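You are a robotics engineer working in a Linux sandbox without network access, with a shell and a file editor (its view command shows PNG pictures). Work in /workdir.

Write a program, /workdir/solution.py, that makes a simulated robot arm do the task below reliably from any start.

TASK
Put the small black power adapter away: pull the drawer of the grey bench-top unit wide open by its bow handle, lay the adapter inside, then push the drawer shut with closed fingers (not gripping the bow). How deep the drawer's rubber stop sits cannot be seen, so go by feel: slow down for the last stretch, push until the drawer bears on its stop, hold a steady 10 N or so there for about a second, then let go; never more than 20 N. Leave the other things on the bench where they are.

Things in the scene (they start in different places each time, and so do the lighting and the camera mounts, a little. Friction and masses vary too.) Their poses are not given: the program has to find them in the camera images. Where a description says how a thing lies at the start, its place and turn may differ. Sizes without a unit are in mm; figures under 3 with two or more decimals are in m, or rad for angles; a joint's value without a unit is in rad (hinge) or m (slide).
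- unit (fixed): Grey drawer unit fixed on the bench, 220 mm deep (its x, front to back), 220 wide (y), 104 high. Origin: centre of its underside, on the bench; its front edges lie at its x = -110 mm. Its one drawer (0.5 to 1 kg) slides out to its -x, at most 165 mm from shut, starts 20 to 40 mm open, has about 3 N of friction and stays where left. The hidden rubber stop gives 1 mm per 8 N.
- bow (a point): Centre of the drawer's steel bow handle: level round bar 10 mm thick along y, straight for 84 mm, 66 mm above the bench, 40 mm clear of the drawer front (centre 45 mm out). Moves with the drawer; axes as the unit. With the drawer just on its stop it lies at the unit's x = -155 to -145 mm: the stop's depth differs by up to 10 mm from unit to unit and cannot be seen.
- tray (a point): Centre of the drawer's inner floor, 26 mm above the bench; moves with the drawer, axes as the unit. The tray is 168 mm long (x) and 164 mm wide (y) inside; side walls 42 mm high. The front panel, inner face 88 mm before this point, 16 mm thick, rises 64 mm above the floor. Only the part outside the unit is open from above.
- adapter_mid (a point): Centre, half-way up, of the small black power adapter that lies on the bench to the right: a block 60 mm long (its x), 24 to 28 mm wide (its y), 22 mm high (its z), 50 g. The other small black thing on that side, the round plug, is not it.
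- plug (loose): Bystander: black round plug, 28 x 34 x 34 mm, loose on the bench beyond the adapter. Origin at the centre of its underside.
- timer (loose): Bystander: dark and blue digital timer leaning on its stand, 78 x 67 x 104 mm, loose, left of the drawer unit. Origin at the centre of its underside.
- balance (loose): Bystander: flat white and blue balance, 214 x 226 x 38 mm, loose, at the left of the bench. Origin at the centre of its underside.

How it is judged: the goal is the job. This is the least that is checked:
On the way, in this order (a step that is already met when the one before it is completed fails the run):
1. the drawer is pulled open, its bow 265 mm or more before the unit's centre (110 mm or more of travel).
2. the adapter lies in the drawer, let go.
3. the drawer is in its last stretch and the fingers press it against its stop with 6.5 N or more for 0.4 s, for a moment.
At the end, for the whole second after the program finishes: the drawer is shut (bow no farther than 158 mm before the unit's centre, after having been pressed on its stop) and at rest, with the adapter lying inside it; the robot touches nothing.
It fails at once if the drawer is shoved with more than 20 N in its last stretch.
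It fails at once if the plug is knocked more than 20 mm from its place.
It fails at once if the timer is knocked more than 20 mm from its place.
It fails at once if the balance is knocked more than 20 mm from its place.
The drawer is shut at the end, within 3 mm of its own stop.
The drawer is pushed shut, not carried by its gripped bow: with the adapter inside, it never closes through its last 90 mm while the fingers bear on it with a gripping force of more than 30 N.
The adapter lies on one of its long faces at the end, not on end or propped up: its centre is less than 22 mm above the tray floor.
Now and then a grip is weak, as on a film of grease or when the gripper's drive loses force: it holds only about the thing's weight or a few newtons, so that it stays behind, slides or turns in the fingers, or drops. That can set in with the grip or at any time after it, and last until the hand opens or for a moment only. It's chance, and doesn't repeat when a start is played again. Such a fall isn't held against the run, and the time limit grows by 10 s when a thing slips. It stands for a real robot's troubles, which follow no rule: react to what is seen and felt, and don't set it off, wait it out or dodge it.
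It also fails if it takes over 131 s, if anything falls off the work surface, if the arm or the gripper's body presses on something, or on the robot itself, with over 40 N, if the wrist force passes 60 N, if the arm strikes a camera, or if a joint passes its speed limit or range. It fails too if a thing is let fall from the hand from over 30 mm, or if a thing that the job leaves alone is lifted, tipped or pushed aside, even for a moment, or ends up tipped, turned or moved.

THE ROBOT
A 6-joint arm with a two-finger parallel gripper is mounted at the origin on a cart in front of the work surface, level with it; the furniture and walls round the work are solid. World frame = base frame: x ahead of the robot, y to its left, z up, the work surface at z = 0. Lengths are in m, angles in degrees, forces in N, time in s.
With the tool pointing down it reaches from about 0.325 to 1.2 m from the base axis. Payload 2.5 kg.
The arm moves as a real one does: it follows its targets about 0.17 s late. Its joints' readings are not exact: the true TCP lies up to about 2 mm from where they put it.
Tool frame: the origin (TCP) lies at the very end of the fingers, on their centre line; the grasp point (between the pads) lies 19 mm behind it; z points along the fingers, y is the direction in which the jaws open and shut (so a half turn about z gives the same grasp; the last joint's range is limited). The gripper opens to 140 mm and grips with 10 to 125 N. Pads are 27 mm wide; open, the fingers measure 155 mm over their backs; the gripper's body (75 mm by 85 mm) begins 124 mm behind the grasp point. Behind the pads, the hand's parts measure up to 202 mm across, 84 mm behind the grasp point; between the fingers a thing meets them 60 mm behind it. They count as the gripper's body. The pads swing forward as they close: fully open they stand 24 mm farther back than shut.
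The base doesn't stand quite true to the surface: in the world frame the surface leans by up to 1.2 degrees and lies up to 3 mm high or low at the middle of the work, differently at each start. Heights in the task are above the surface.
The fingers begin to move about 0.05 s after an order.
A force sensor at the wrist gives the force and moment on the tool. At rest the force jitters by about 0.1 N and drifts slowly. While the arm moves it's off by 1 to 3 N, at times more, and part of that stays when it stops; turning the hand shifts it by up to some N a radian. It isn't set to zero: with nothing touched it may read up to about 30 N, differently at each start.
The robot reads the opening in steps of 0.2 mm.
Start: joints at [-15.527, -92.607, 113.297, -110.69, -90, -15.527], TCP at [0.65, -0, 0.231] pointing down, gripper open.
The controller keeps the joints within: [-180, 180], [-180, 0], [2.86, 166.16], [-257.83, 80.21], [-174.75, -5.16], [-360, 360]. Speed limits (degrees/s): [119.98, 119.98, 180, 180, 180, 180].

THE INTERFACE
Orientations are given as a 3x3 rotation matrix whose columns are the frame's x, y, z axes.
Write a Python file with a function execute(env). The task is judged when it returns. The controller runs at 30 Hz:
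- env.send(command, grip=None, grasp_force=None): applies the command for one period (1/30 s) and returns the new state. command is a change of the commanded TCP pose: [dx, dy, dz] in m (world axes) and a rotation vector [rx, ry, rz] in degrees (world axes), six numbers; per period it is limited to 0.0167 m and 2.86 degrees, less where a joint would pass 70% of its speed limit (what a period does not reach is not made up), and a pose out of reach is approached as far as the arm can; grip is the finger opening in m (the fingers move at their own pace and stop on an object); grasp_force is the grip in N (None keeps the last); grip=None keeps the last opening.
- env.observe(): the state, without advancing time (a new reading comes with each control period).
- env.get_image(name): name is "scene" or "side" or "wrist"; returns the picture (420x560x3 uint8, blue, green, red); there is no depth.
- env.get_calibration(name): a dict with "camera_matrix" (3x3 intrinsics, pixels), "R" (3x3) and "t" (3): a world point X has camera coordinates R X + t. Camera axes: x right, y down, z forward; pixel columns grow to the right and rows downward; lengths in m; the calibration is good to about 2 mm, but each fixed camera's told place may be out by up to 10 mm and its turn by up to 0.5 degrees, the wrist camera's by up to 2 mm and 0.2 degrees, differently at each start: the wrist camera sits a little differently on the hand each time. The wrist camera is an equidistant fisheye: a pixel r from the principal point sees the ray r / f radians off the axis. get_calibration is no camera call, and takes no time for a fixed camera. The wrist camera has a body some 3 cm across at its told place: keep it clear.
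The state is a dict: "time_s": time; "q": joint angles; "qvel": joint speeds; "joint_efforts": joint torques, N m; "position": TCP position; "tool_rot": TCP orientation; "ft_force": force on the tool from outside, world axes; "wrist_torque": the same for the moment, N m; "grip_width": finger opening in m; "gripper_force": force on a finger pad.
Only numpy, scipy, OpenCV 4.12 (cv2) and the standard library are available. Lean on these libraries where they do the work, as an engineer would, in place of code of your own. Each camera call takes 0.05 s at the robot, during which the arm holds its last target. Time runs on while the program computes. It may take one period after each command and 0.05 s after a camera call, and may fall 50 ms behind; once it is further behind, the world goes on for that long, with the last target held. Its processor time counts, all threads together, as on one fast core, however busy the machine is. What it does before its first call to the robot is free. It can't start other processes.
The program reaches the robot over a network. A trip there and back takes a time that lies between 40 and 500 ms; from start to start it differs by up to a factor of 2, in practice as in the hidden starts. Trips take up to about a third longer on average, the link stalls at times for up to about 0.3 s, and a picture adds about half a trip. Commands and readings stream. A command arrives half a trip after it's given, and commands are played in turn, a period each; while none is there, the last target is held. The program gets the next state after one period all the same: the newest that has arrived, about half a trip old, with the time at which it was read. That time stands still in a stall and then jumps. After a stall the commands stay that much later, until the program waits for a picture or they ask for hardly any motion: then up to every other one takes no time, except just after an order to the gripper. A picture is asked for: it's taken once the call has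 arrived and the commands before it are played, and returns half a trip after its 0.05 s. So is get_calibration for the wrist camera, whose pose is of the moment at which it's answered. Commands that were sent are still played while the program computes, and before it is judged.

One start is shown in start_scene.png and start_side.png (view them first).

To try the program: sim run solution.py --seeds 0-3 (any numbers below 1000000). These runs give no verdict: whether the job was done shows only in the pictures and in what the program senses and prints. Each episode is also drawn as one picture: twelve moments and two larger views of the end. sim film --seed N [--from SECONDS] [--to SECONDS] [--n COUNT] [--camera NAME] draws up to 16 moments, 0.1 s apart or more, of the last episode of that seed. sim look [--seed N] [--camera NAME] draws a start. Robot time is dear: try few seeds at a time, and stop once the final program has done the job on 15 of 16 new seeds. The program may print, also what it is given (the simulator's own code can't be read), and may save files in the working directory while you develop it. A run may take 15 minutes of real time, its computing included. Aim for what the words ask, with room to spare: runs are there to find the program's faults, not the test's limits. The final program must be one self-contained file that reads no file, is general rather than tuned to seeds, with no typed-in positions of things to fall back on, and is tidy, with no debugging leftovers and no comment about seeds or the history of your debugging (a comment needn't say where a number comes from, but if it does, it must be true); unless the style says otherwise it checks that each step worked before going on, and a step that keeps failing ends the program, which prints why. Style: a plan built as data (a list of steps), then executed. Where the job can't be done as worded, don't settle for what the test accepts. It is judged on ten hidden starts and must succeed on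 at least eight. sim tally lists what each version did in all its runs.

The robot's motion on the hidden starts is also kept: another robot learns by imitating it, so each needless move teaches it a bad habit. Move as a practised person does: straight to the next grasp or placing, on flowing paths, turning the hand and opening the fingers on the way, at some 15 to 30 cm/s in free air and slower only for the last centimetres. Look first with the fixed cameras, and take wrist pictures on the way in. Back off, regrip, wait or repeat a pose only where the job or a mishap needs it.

View /workdir/start_scene.png

View /workdir/start_side.png

```bash
cd /workdir; ls -la; sim --help; sim run --help; sim look --help; sim film --help; nproc; python3 -V
```

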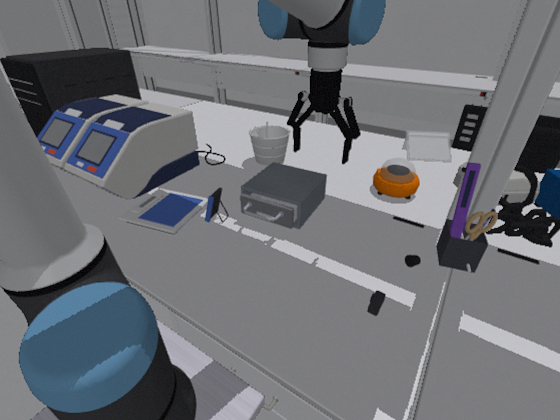

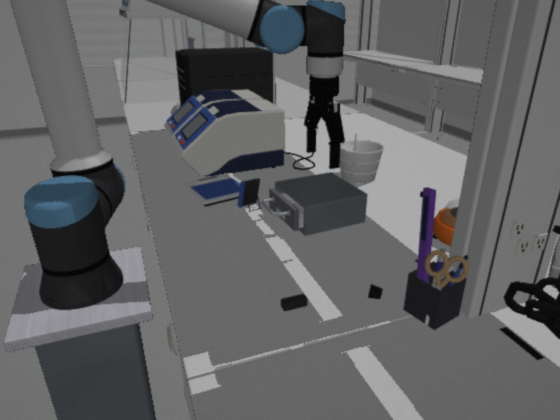

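```text
total 656
drwxr-xr-x  3 agent agent   4096 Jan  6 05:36 .
drwxr-xr-x 23 root  root    4096 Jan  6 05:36 ..
drwxr-xr-x  2 agent agent   4096 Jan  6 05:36 pics
-rw-r--r--  1 agent agent 348737 Jan  1  1970 start_scene.png
-rw-r--r--  1 agent agent 304221 Jan  1  1970 start_side.png
usage: sim [-h] {run,look,film,tally} ...

positional arguments:
  {run,look,film,tally}

options:
  -h, --help            show this help message and exit
usage: sim run [-h] [--seeds SEEDS] [--film] program

positional arguments:
  program

options:
  -h, --help     show this help message and exit
  --seeds SEEDS
  --film
usage: sim look [-h] [--seed SEED] [--camera CAMERA]

options:
  -h, --help       show this help message and exit
  --seed SEED
  --camera CAMERA
usage: sim film [-h] [--seed SEED] [--from START] [--to STOP] [--n N]
                [--camera CAMERA]

options:
  -h, --help       show this help message and exit
  --seed SEED
  --from START
  --to STOP
  --n N
  --camera CAMERA
4
Python 3.13.15
```

```bash
cd /workdir; sim look --seed 0 --camera wrist; sim look --seed 1; sim look --seed 2 --camera scene; ls pics; sim tally; python3 -c "import cv2,scipy,numpy;print(cv2.__version__,scipy.__version__,numpy.__version__)"; python3 -c "import matplotlib"
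```

```text
picture: /workdir/pics/look_1.png
picture: /workdir/pics/look_2.png
picture: /workdir/pics/look_3.png
look_1.png
look_2.png
look_3.png
no runs yet
4.12.0 1.16.1 2.3.5
Traceback (most recent call last):
  File "<string>", line 1, in <module>
    import matplotlib
ModuleNotFoundError: No module named 'matplotlib'
```

View /workdir/pics/look_1.png

View /workdir/pics/look_2.png

View /workdir/pics/look_3.png

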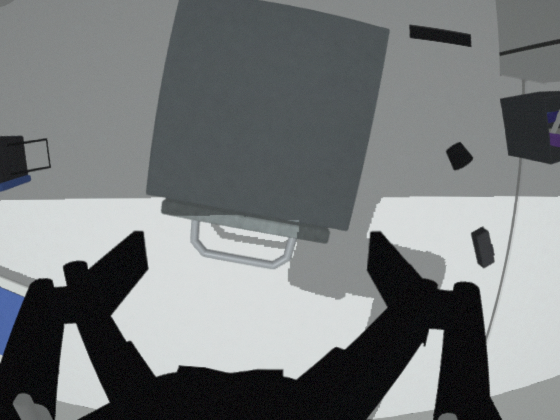

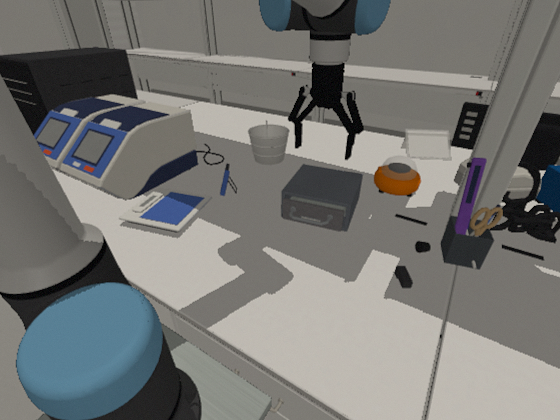

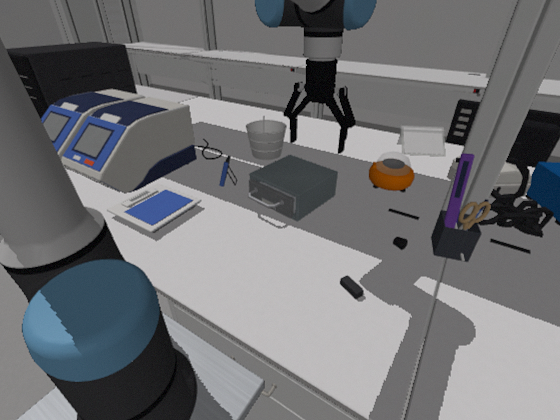

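```bash
cd /workdir; mkdir -p data dev; cat > dev/cap.py <<'E'
import pickle, os, numpy as np
def execute(env):
    d={'state':env.observe()}
    for n in ('scene','side','wrist'):
        d[n]=(env.get_image(n),env.get_calibration(n))
        print(n, env.observe()['time_s'])
    k=int(abs(d['wrist'][1]['t'][0])*1e9)%1000000
    pickle.dump(d,open(f'/workdir/data/start_{k}.pkl','wb'))
    print('id',k)
    np.set_printoptions(precision=4,suppress=True)
    for n in ('scene','side','wrist'):
        c=d[n][1]; print(n,-np.array(c['R']).T@c['t'])
E
time sim run dev/cap.py --seeds 0-11; ls data pics
```

```text
seed 0: ran (3.18 s)
  peaks (forces smoothed over 0.04 s; joint_speed as a share of its limit): {'wrist_N': 0.03, 'joint_speed': 0.0}
  printed:
    scene 0.375
    side 0.8583
    wrist 1.7083
    id 325805
    scene [-0.0869 -0.3451  0.572 ]
    side [ 0.1247 -1.0373  0.5961]
    wrist [ 0.7268 -0.015   0.455 ]
seed 1: ran (3.23 s)
  peaks (forces smoothed over 0.04 s; joint_speed as a share of its limit): {'wrist_N': 0.03, 'joint_speed': 0.0}
  printed:
    scene 0.3667
    side 0.9
    wrist 1.7667
    id 325316
    scene [-0.0597 -0.3185  0.5836]
    side [ 0.1527 -1.0253  0.6376]
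    wrist [ 0.7268 -0.015   0.455 ]
seed 2: ran (2.78 s)
  peaks (forces smoothed over 0.04 s; joint_speed as a share of its limit): {'wrist_N': 0.04, 'joint_speed': 0.0}
  printed:
    scene 0.2833
    side 0.7
    wrist 1.3667
    id 327154
    scene [-0.0951 -0.3437  0.5696]
    side [ 0.1462 -1.0372  0.6076]
    wrist [ 0.7268 -0.015   0.455 ]
seed 3: ran (2.61 s)
  peaks (forces smoothed over 0.04 s; joint_speed as a share of its limit): {'wrist_N': 0.03, 'joint_speed': 0.0}
  printed:
    scene 0.2583
    side 0.6167
    wrist 1.2
    id 326690
    scene [-0.0936 -0.3265  0.5653]
    side [ 0.1119 -1.0328  0.6049]
    wrist [ 0.7268 -0.015   0.455 ]
seed 4: ran (2.95 s)
  peaks (forces smoothed over 0.04 s; joint_speed as a share of its limit): {'wrist_N': 0.04, 'joint_speed': 0.0}
  printed:
    scene 0.3167
    side 0.7917
    wrist 1.5083
    id 325354
    scene [-0.0691 -0.3115  0.6099]
    side [ 0.1385 -1.0239  0.6422]
    wrist [ 0.7268 -0.015   0.455 ]
seed 5: ran (3.43 s)
  peaks (forces smoothed over 0.04 s; joint_speed as a share of its limit): {'wrist_N': 0.03, 'joint_speed': 0.0}
  printed:
    scene 0.4167
    side 1.0083
    wrist 1.95
    id 326922
    scene [-0.0781 -0.3183  0.5659]
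    side [ 0.1512 -1.047   0.5974]
    wrist [ 0.7268 -0.015   0.455 ]
seed 6: ran (3.43 s)
  peaks (forces smoothed over 0.04 s; joint_speed as a share of its limit): {'wrist_N': 0.02, 'joint_speed': 0.0}
  printed:
    scene 0.4
    side 0.95
    wrist 1.95
    id 325387
    scene [-0.0598 -0.3096  0.6087]
    side [ 0.1348 -1.0341  0.6379]
    wrist [ 0.7268 -0.015   0.455 ]
seed 7: ran (2.93 s)
  peaks (forces smoothed over 0.04 s; joint_speed as a share of its limit): {'wrist_N': 0.03, 'joint_speed': 0.0}
  printed:
    scene 0.325
    side 0.775
    wrist 1.5
    id 325110
    scene [-0.1074 -0.3379  0.5566]
    side [ 0.1198 -1.057   0.5811]
    wrist [ 0.7268 -0.015   0.455 ]
seed 8: ran (2.66 s)
  peaks (forces smoothed over 0.04 s; joint_speed as a share of its limit): {'wrist_N': 0.05, 'joint_speed': 0.0}
  printed:
    scene 0.2917
    side 0.6667
    wrist 1.2583
    id 327318
    scene [-0.0956 -0.3159  0.5965]
    side [ 0.1563 -1.0237  0.6301]
    wrist [ 0.7268 -0.015   0.455 ]
seed 9: ran (3.23 s)
  peaks (forces smoothed over 0.04 s; joint_speed as a share of its limit): {'wrist_N': 0.03, 'joint_speed': 0.0}
  printed:
    scene 0.375
    side 0.9417
    wrist 1.775
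    id 325820
    scene [-0.0853 -0.3002  0.5835]
    side [ 0.1508 -1.0446  0.6244]
    wrist [ 0.7268 -0.015   0.455 ]
seed 10: ran (3.53 s)
  peaks (forces smoothed over 0.04 s; joint_speed as a share of its limit): {'wrist_N': 0.04, 'joint_speed': 0.0}
  printed:
    scene 0.4083
    side 0.9083
    wrist 2.0417
    id 325775
    scene [-0.0925 -0.3183  0.5792]
    side [ 0.1471 -1.0115  0.6073]
    wrist [ 0.7268 -0.015   0.455 ]
seed 11: ran (2.61 s)
  peaks (forces smoothed over 0.04 s; joint_speed as a share of its limit): {'wrist_N': 0.03, 'joint_speed': 0.0}
  printed:
    scene 0.2667
    side 0.6417
    wrist 1.2
    id 326349
    scene [-0.1051 -0.31    0.5865]
    side [ 0.1264 -1.0296  0.6164]
    wrist [ 0.7268 -0.015   0.455 ]
12 run
data:
start_325110.pkl
start_325316.pkl
start_325354.pkl
start_325387.pkl
start_325775.pkl
start_325805.pkl
start_325820.pkl
start_326349.pkl
start_326690.pkl
start_326922.pkl
start_327154.pkl
start_327318.pkl

pics:
look_1.png
look_2.png
look_3.png

real	0m25.709s
user	0m0.027s
sys	0m0.013s
```

```bash
cd /workdir; i=0; for k in 325805 325316 327154 326690 325354 326922 325387 325110 327318 325820 325775 326349; do mv data/start_$k.pkl data/s$i.pkl; i=$((i+1)); done
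python3 - <<'E'
import pickle,numpy as np,cv2
np.set_printoptions(precision=4,suppress=True)
D=[pickle.load(open(f'data/s{i}.pkl','rb')) for i in range(12)]
print(D[0]['state'])
for n in('scene','side','wrist'):
    print(D[0][n][1]); 
    cv2.imwrite(f'pics/m_{n}.png',np.vstack([np.hstack([d[n][0] for d in D[r*3:r*3+3]]) for r in range(4)]))
print(D[1]['wrist'][1])
E
```

View /workdir/pics/m_wrist.png

View /workdir/pics/m_scene.png

```text
{'time_s': 0.0, 'q': array([ -15.5283,  -92.6078,  113.2989, -110.6893,  -90.0003,  -15.5302]), 'qvel': array([ 0.0564, -0.0232, -0.1017, -0.0275, -0.0651, -0.0194]), 'joint_efforts': array([ -0.5303, -39.8127, -44.7688,  -4.291 ,  -0.0384,   0.0083]), 'position': array([ 0.65  , -0.    ,  0.2312]), 'tool_rot': array([[ 1.,  0., -0.],
       [ 0., -1.,  0.],
       [-0., -0., -1.]]), 'ft_force': array([  3.8982,   7.5762, -12.6955]), 'wrist_torque': array([ 0.1427, -0.1003, -0.0152]), 'gripper_force': 0.0, 'grip_width': 0.13991900000000002}
{'camera_matrix': array([[304.059 ,   0.    , 278.1849],
       [  0.    , 304.059 , 210.1222],
       [  0.    ,   0.    ,   1.    ]]), 'R': array([[ 0.5243, -0.8505, -0.0407],
       [-0.4841, -0.2584, -0.836 ],
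       [ 0.7005,  0.4581, -0.5472]]), 't': array([-0.2246,  0.3469,  0.532 ])}
{'camera_matrix': array([[440.1438,   0.    , 289.7878],
       [  0.    , 440.1438, 212.7903],
       [  0.    ,   0.    ,   1.    ]]), 'R': array([[ 0.9264, -0.3754, -0.0295],
       [-0.1755, -0.361 , -0.9159],
       [ 0.3331,  0.8537, -0.4003]]), 't': array([-0.4873,  0.1933,  1.0826])}
{'camera_matrix': array([[351.2115,   0.    , 278.4651],
       [  0.    , 351.2115, 202.6291],
       [  0.    ,   0.    ,   1.    ]]), 'R': array([[-0.0009, -1.    , -0.0001],
       [-0.9729,  0.0009,  0.2311],
       [-0.2311,  0.0003, -0.9729]]), 't': array([-0.0143,  0.602 ,  0.6106])}
{'camera_matrix': array([[351.2115,   0.    , 278.4651],
       [  0.    , 351.2115, 202.6291],
       [  0.    ,   0.    ,   1.    ]]), 'R': array([[-0.0009, -1.    , -0.0001],
       [-0.9729,  0.0009,  0.2311],
       [-0.2311,  0.0003, -0.9729]]), 't': array([-0.0143,  0.602 ,  0.6106])}
```

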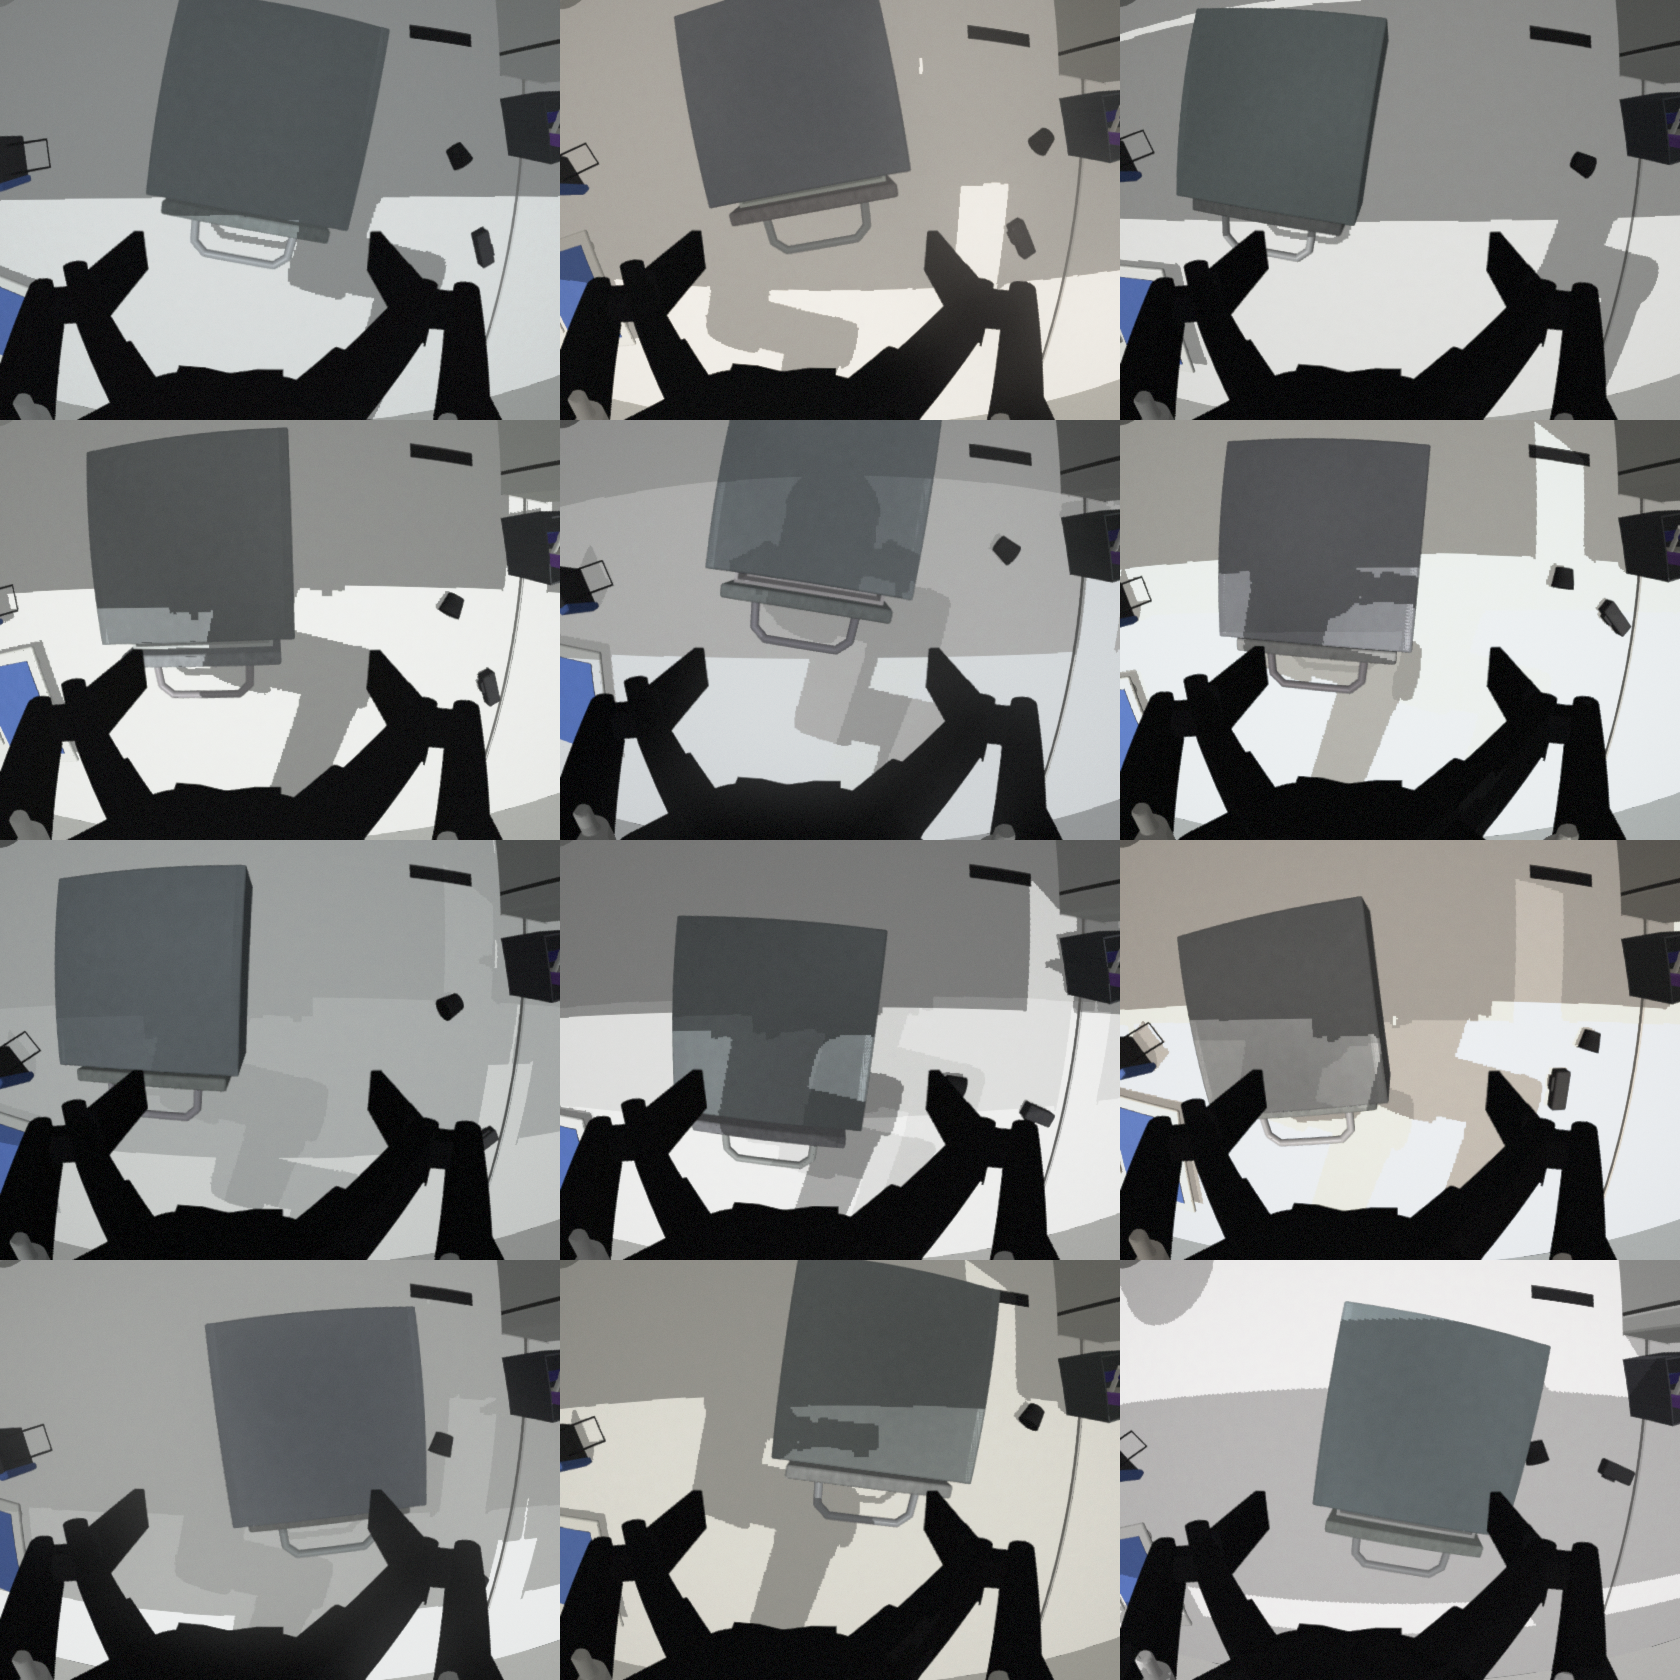

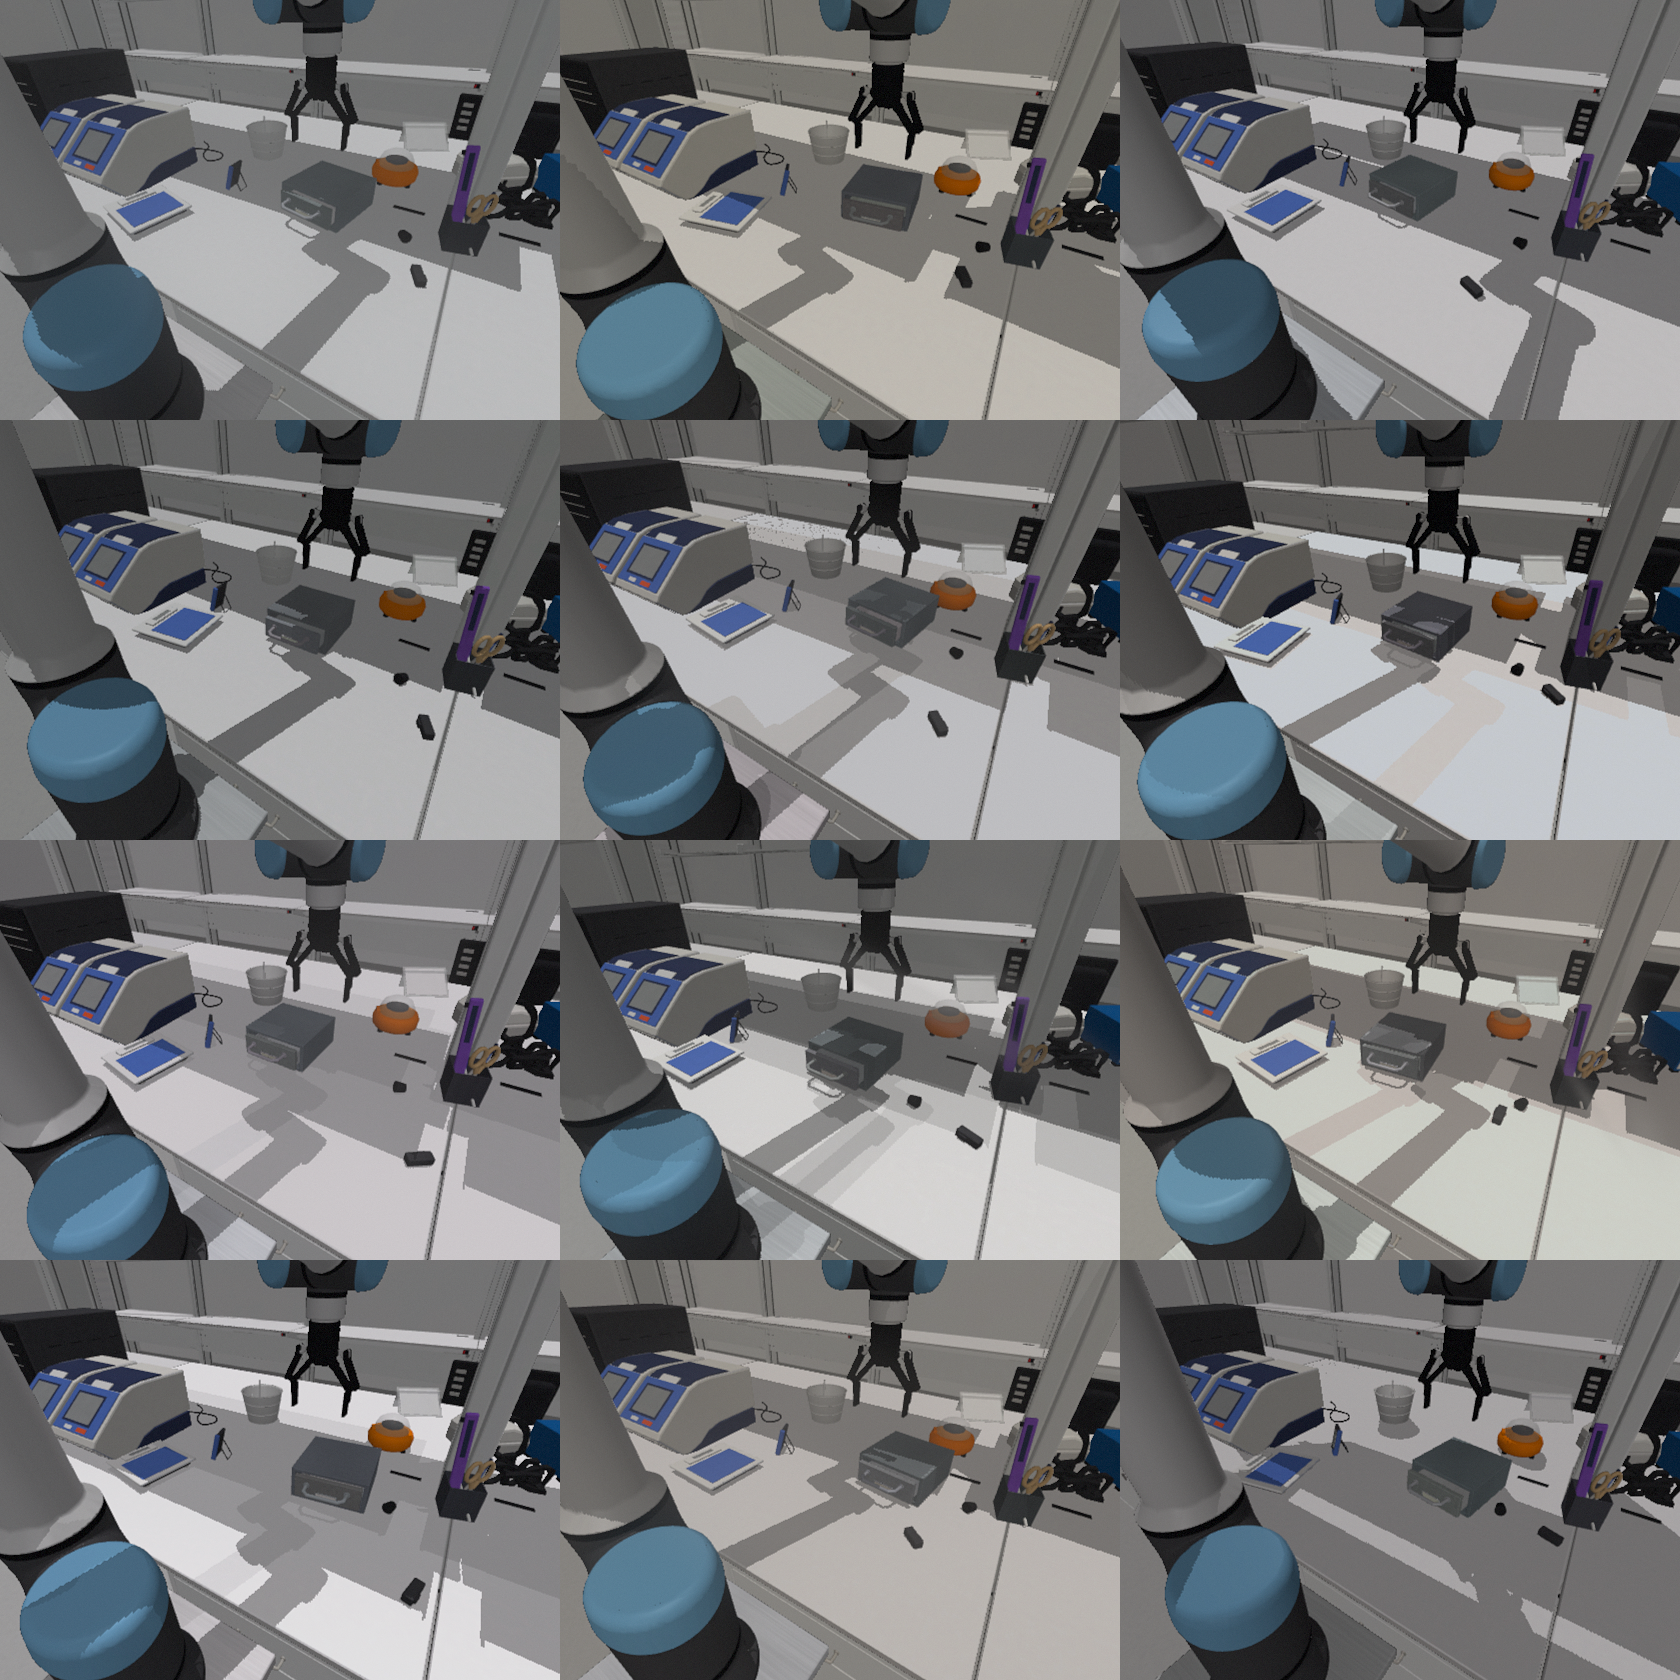

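```bash
cd /workdir; python3 - <<'E'
import pickle,numpy as np,cv2
D=[pickle.load(open(f'data/s{i}.pkl','rb')) for i in range(12)]
def z(i,n,x,y,w,h,s): 
    a=D[i][n][0][y:y+h,x:x+w]; a=(255*(a/255.)**0.7).astype(np.uint8)
    return cv2.resize(a,None,fx=s,fy=s,interpolation=cv2.INTER_CUBIC)
r1=np.hstack([z(1,'wrist',140,150,220,120,4),z(11,'wrist',180,210,220,120,4)])
r2=np.hstack([z(6,'wrist',50,180,220,120,4),z(8,'wrist',70,200,220,120,4)])
r3=np.hstack([z(5,'wrist',465,170,55,55,8),z(8,'wrist',410,220,55,55,8),z(8,'scene',362,240,55,55,8),z(6,'scene',392,290,55,55,8)])
cv2.imwrite('pics/z.png',np.vstack([r1,r2,r3]))
E
```

View /workdir/pics/z.png

View /workdir/pics/m_side.png

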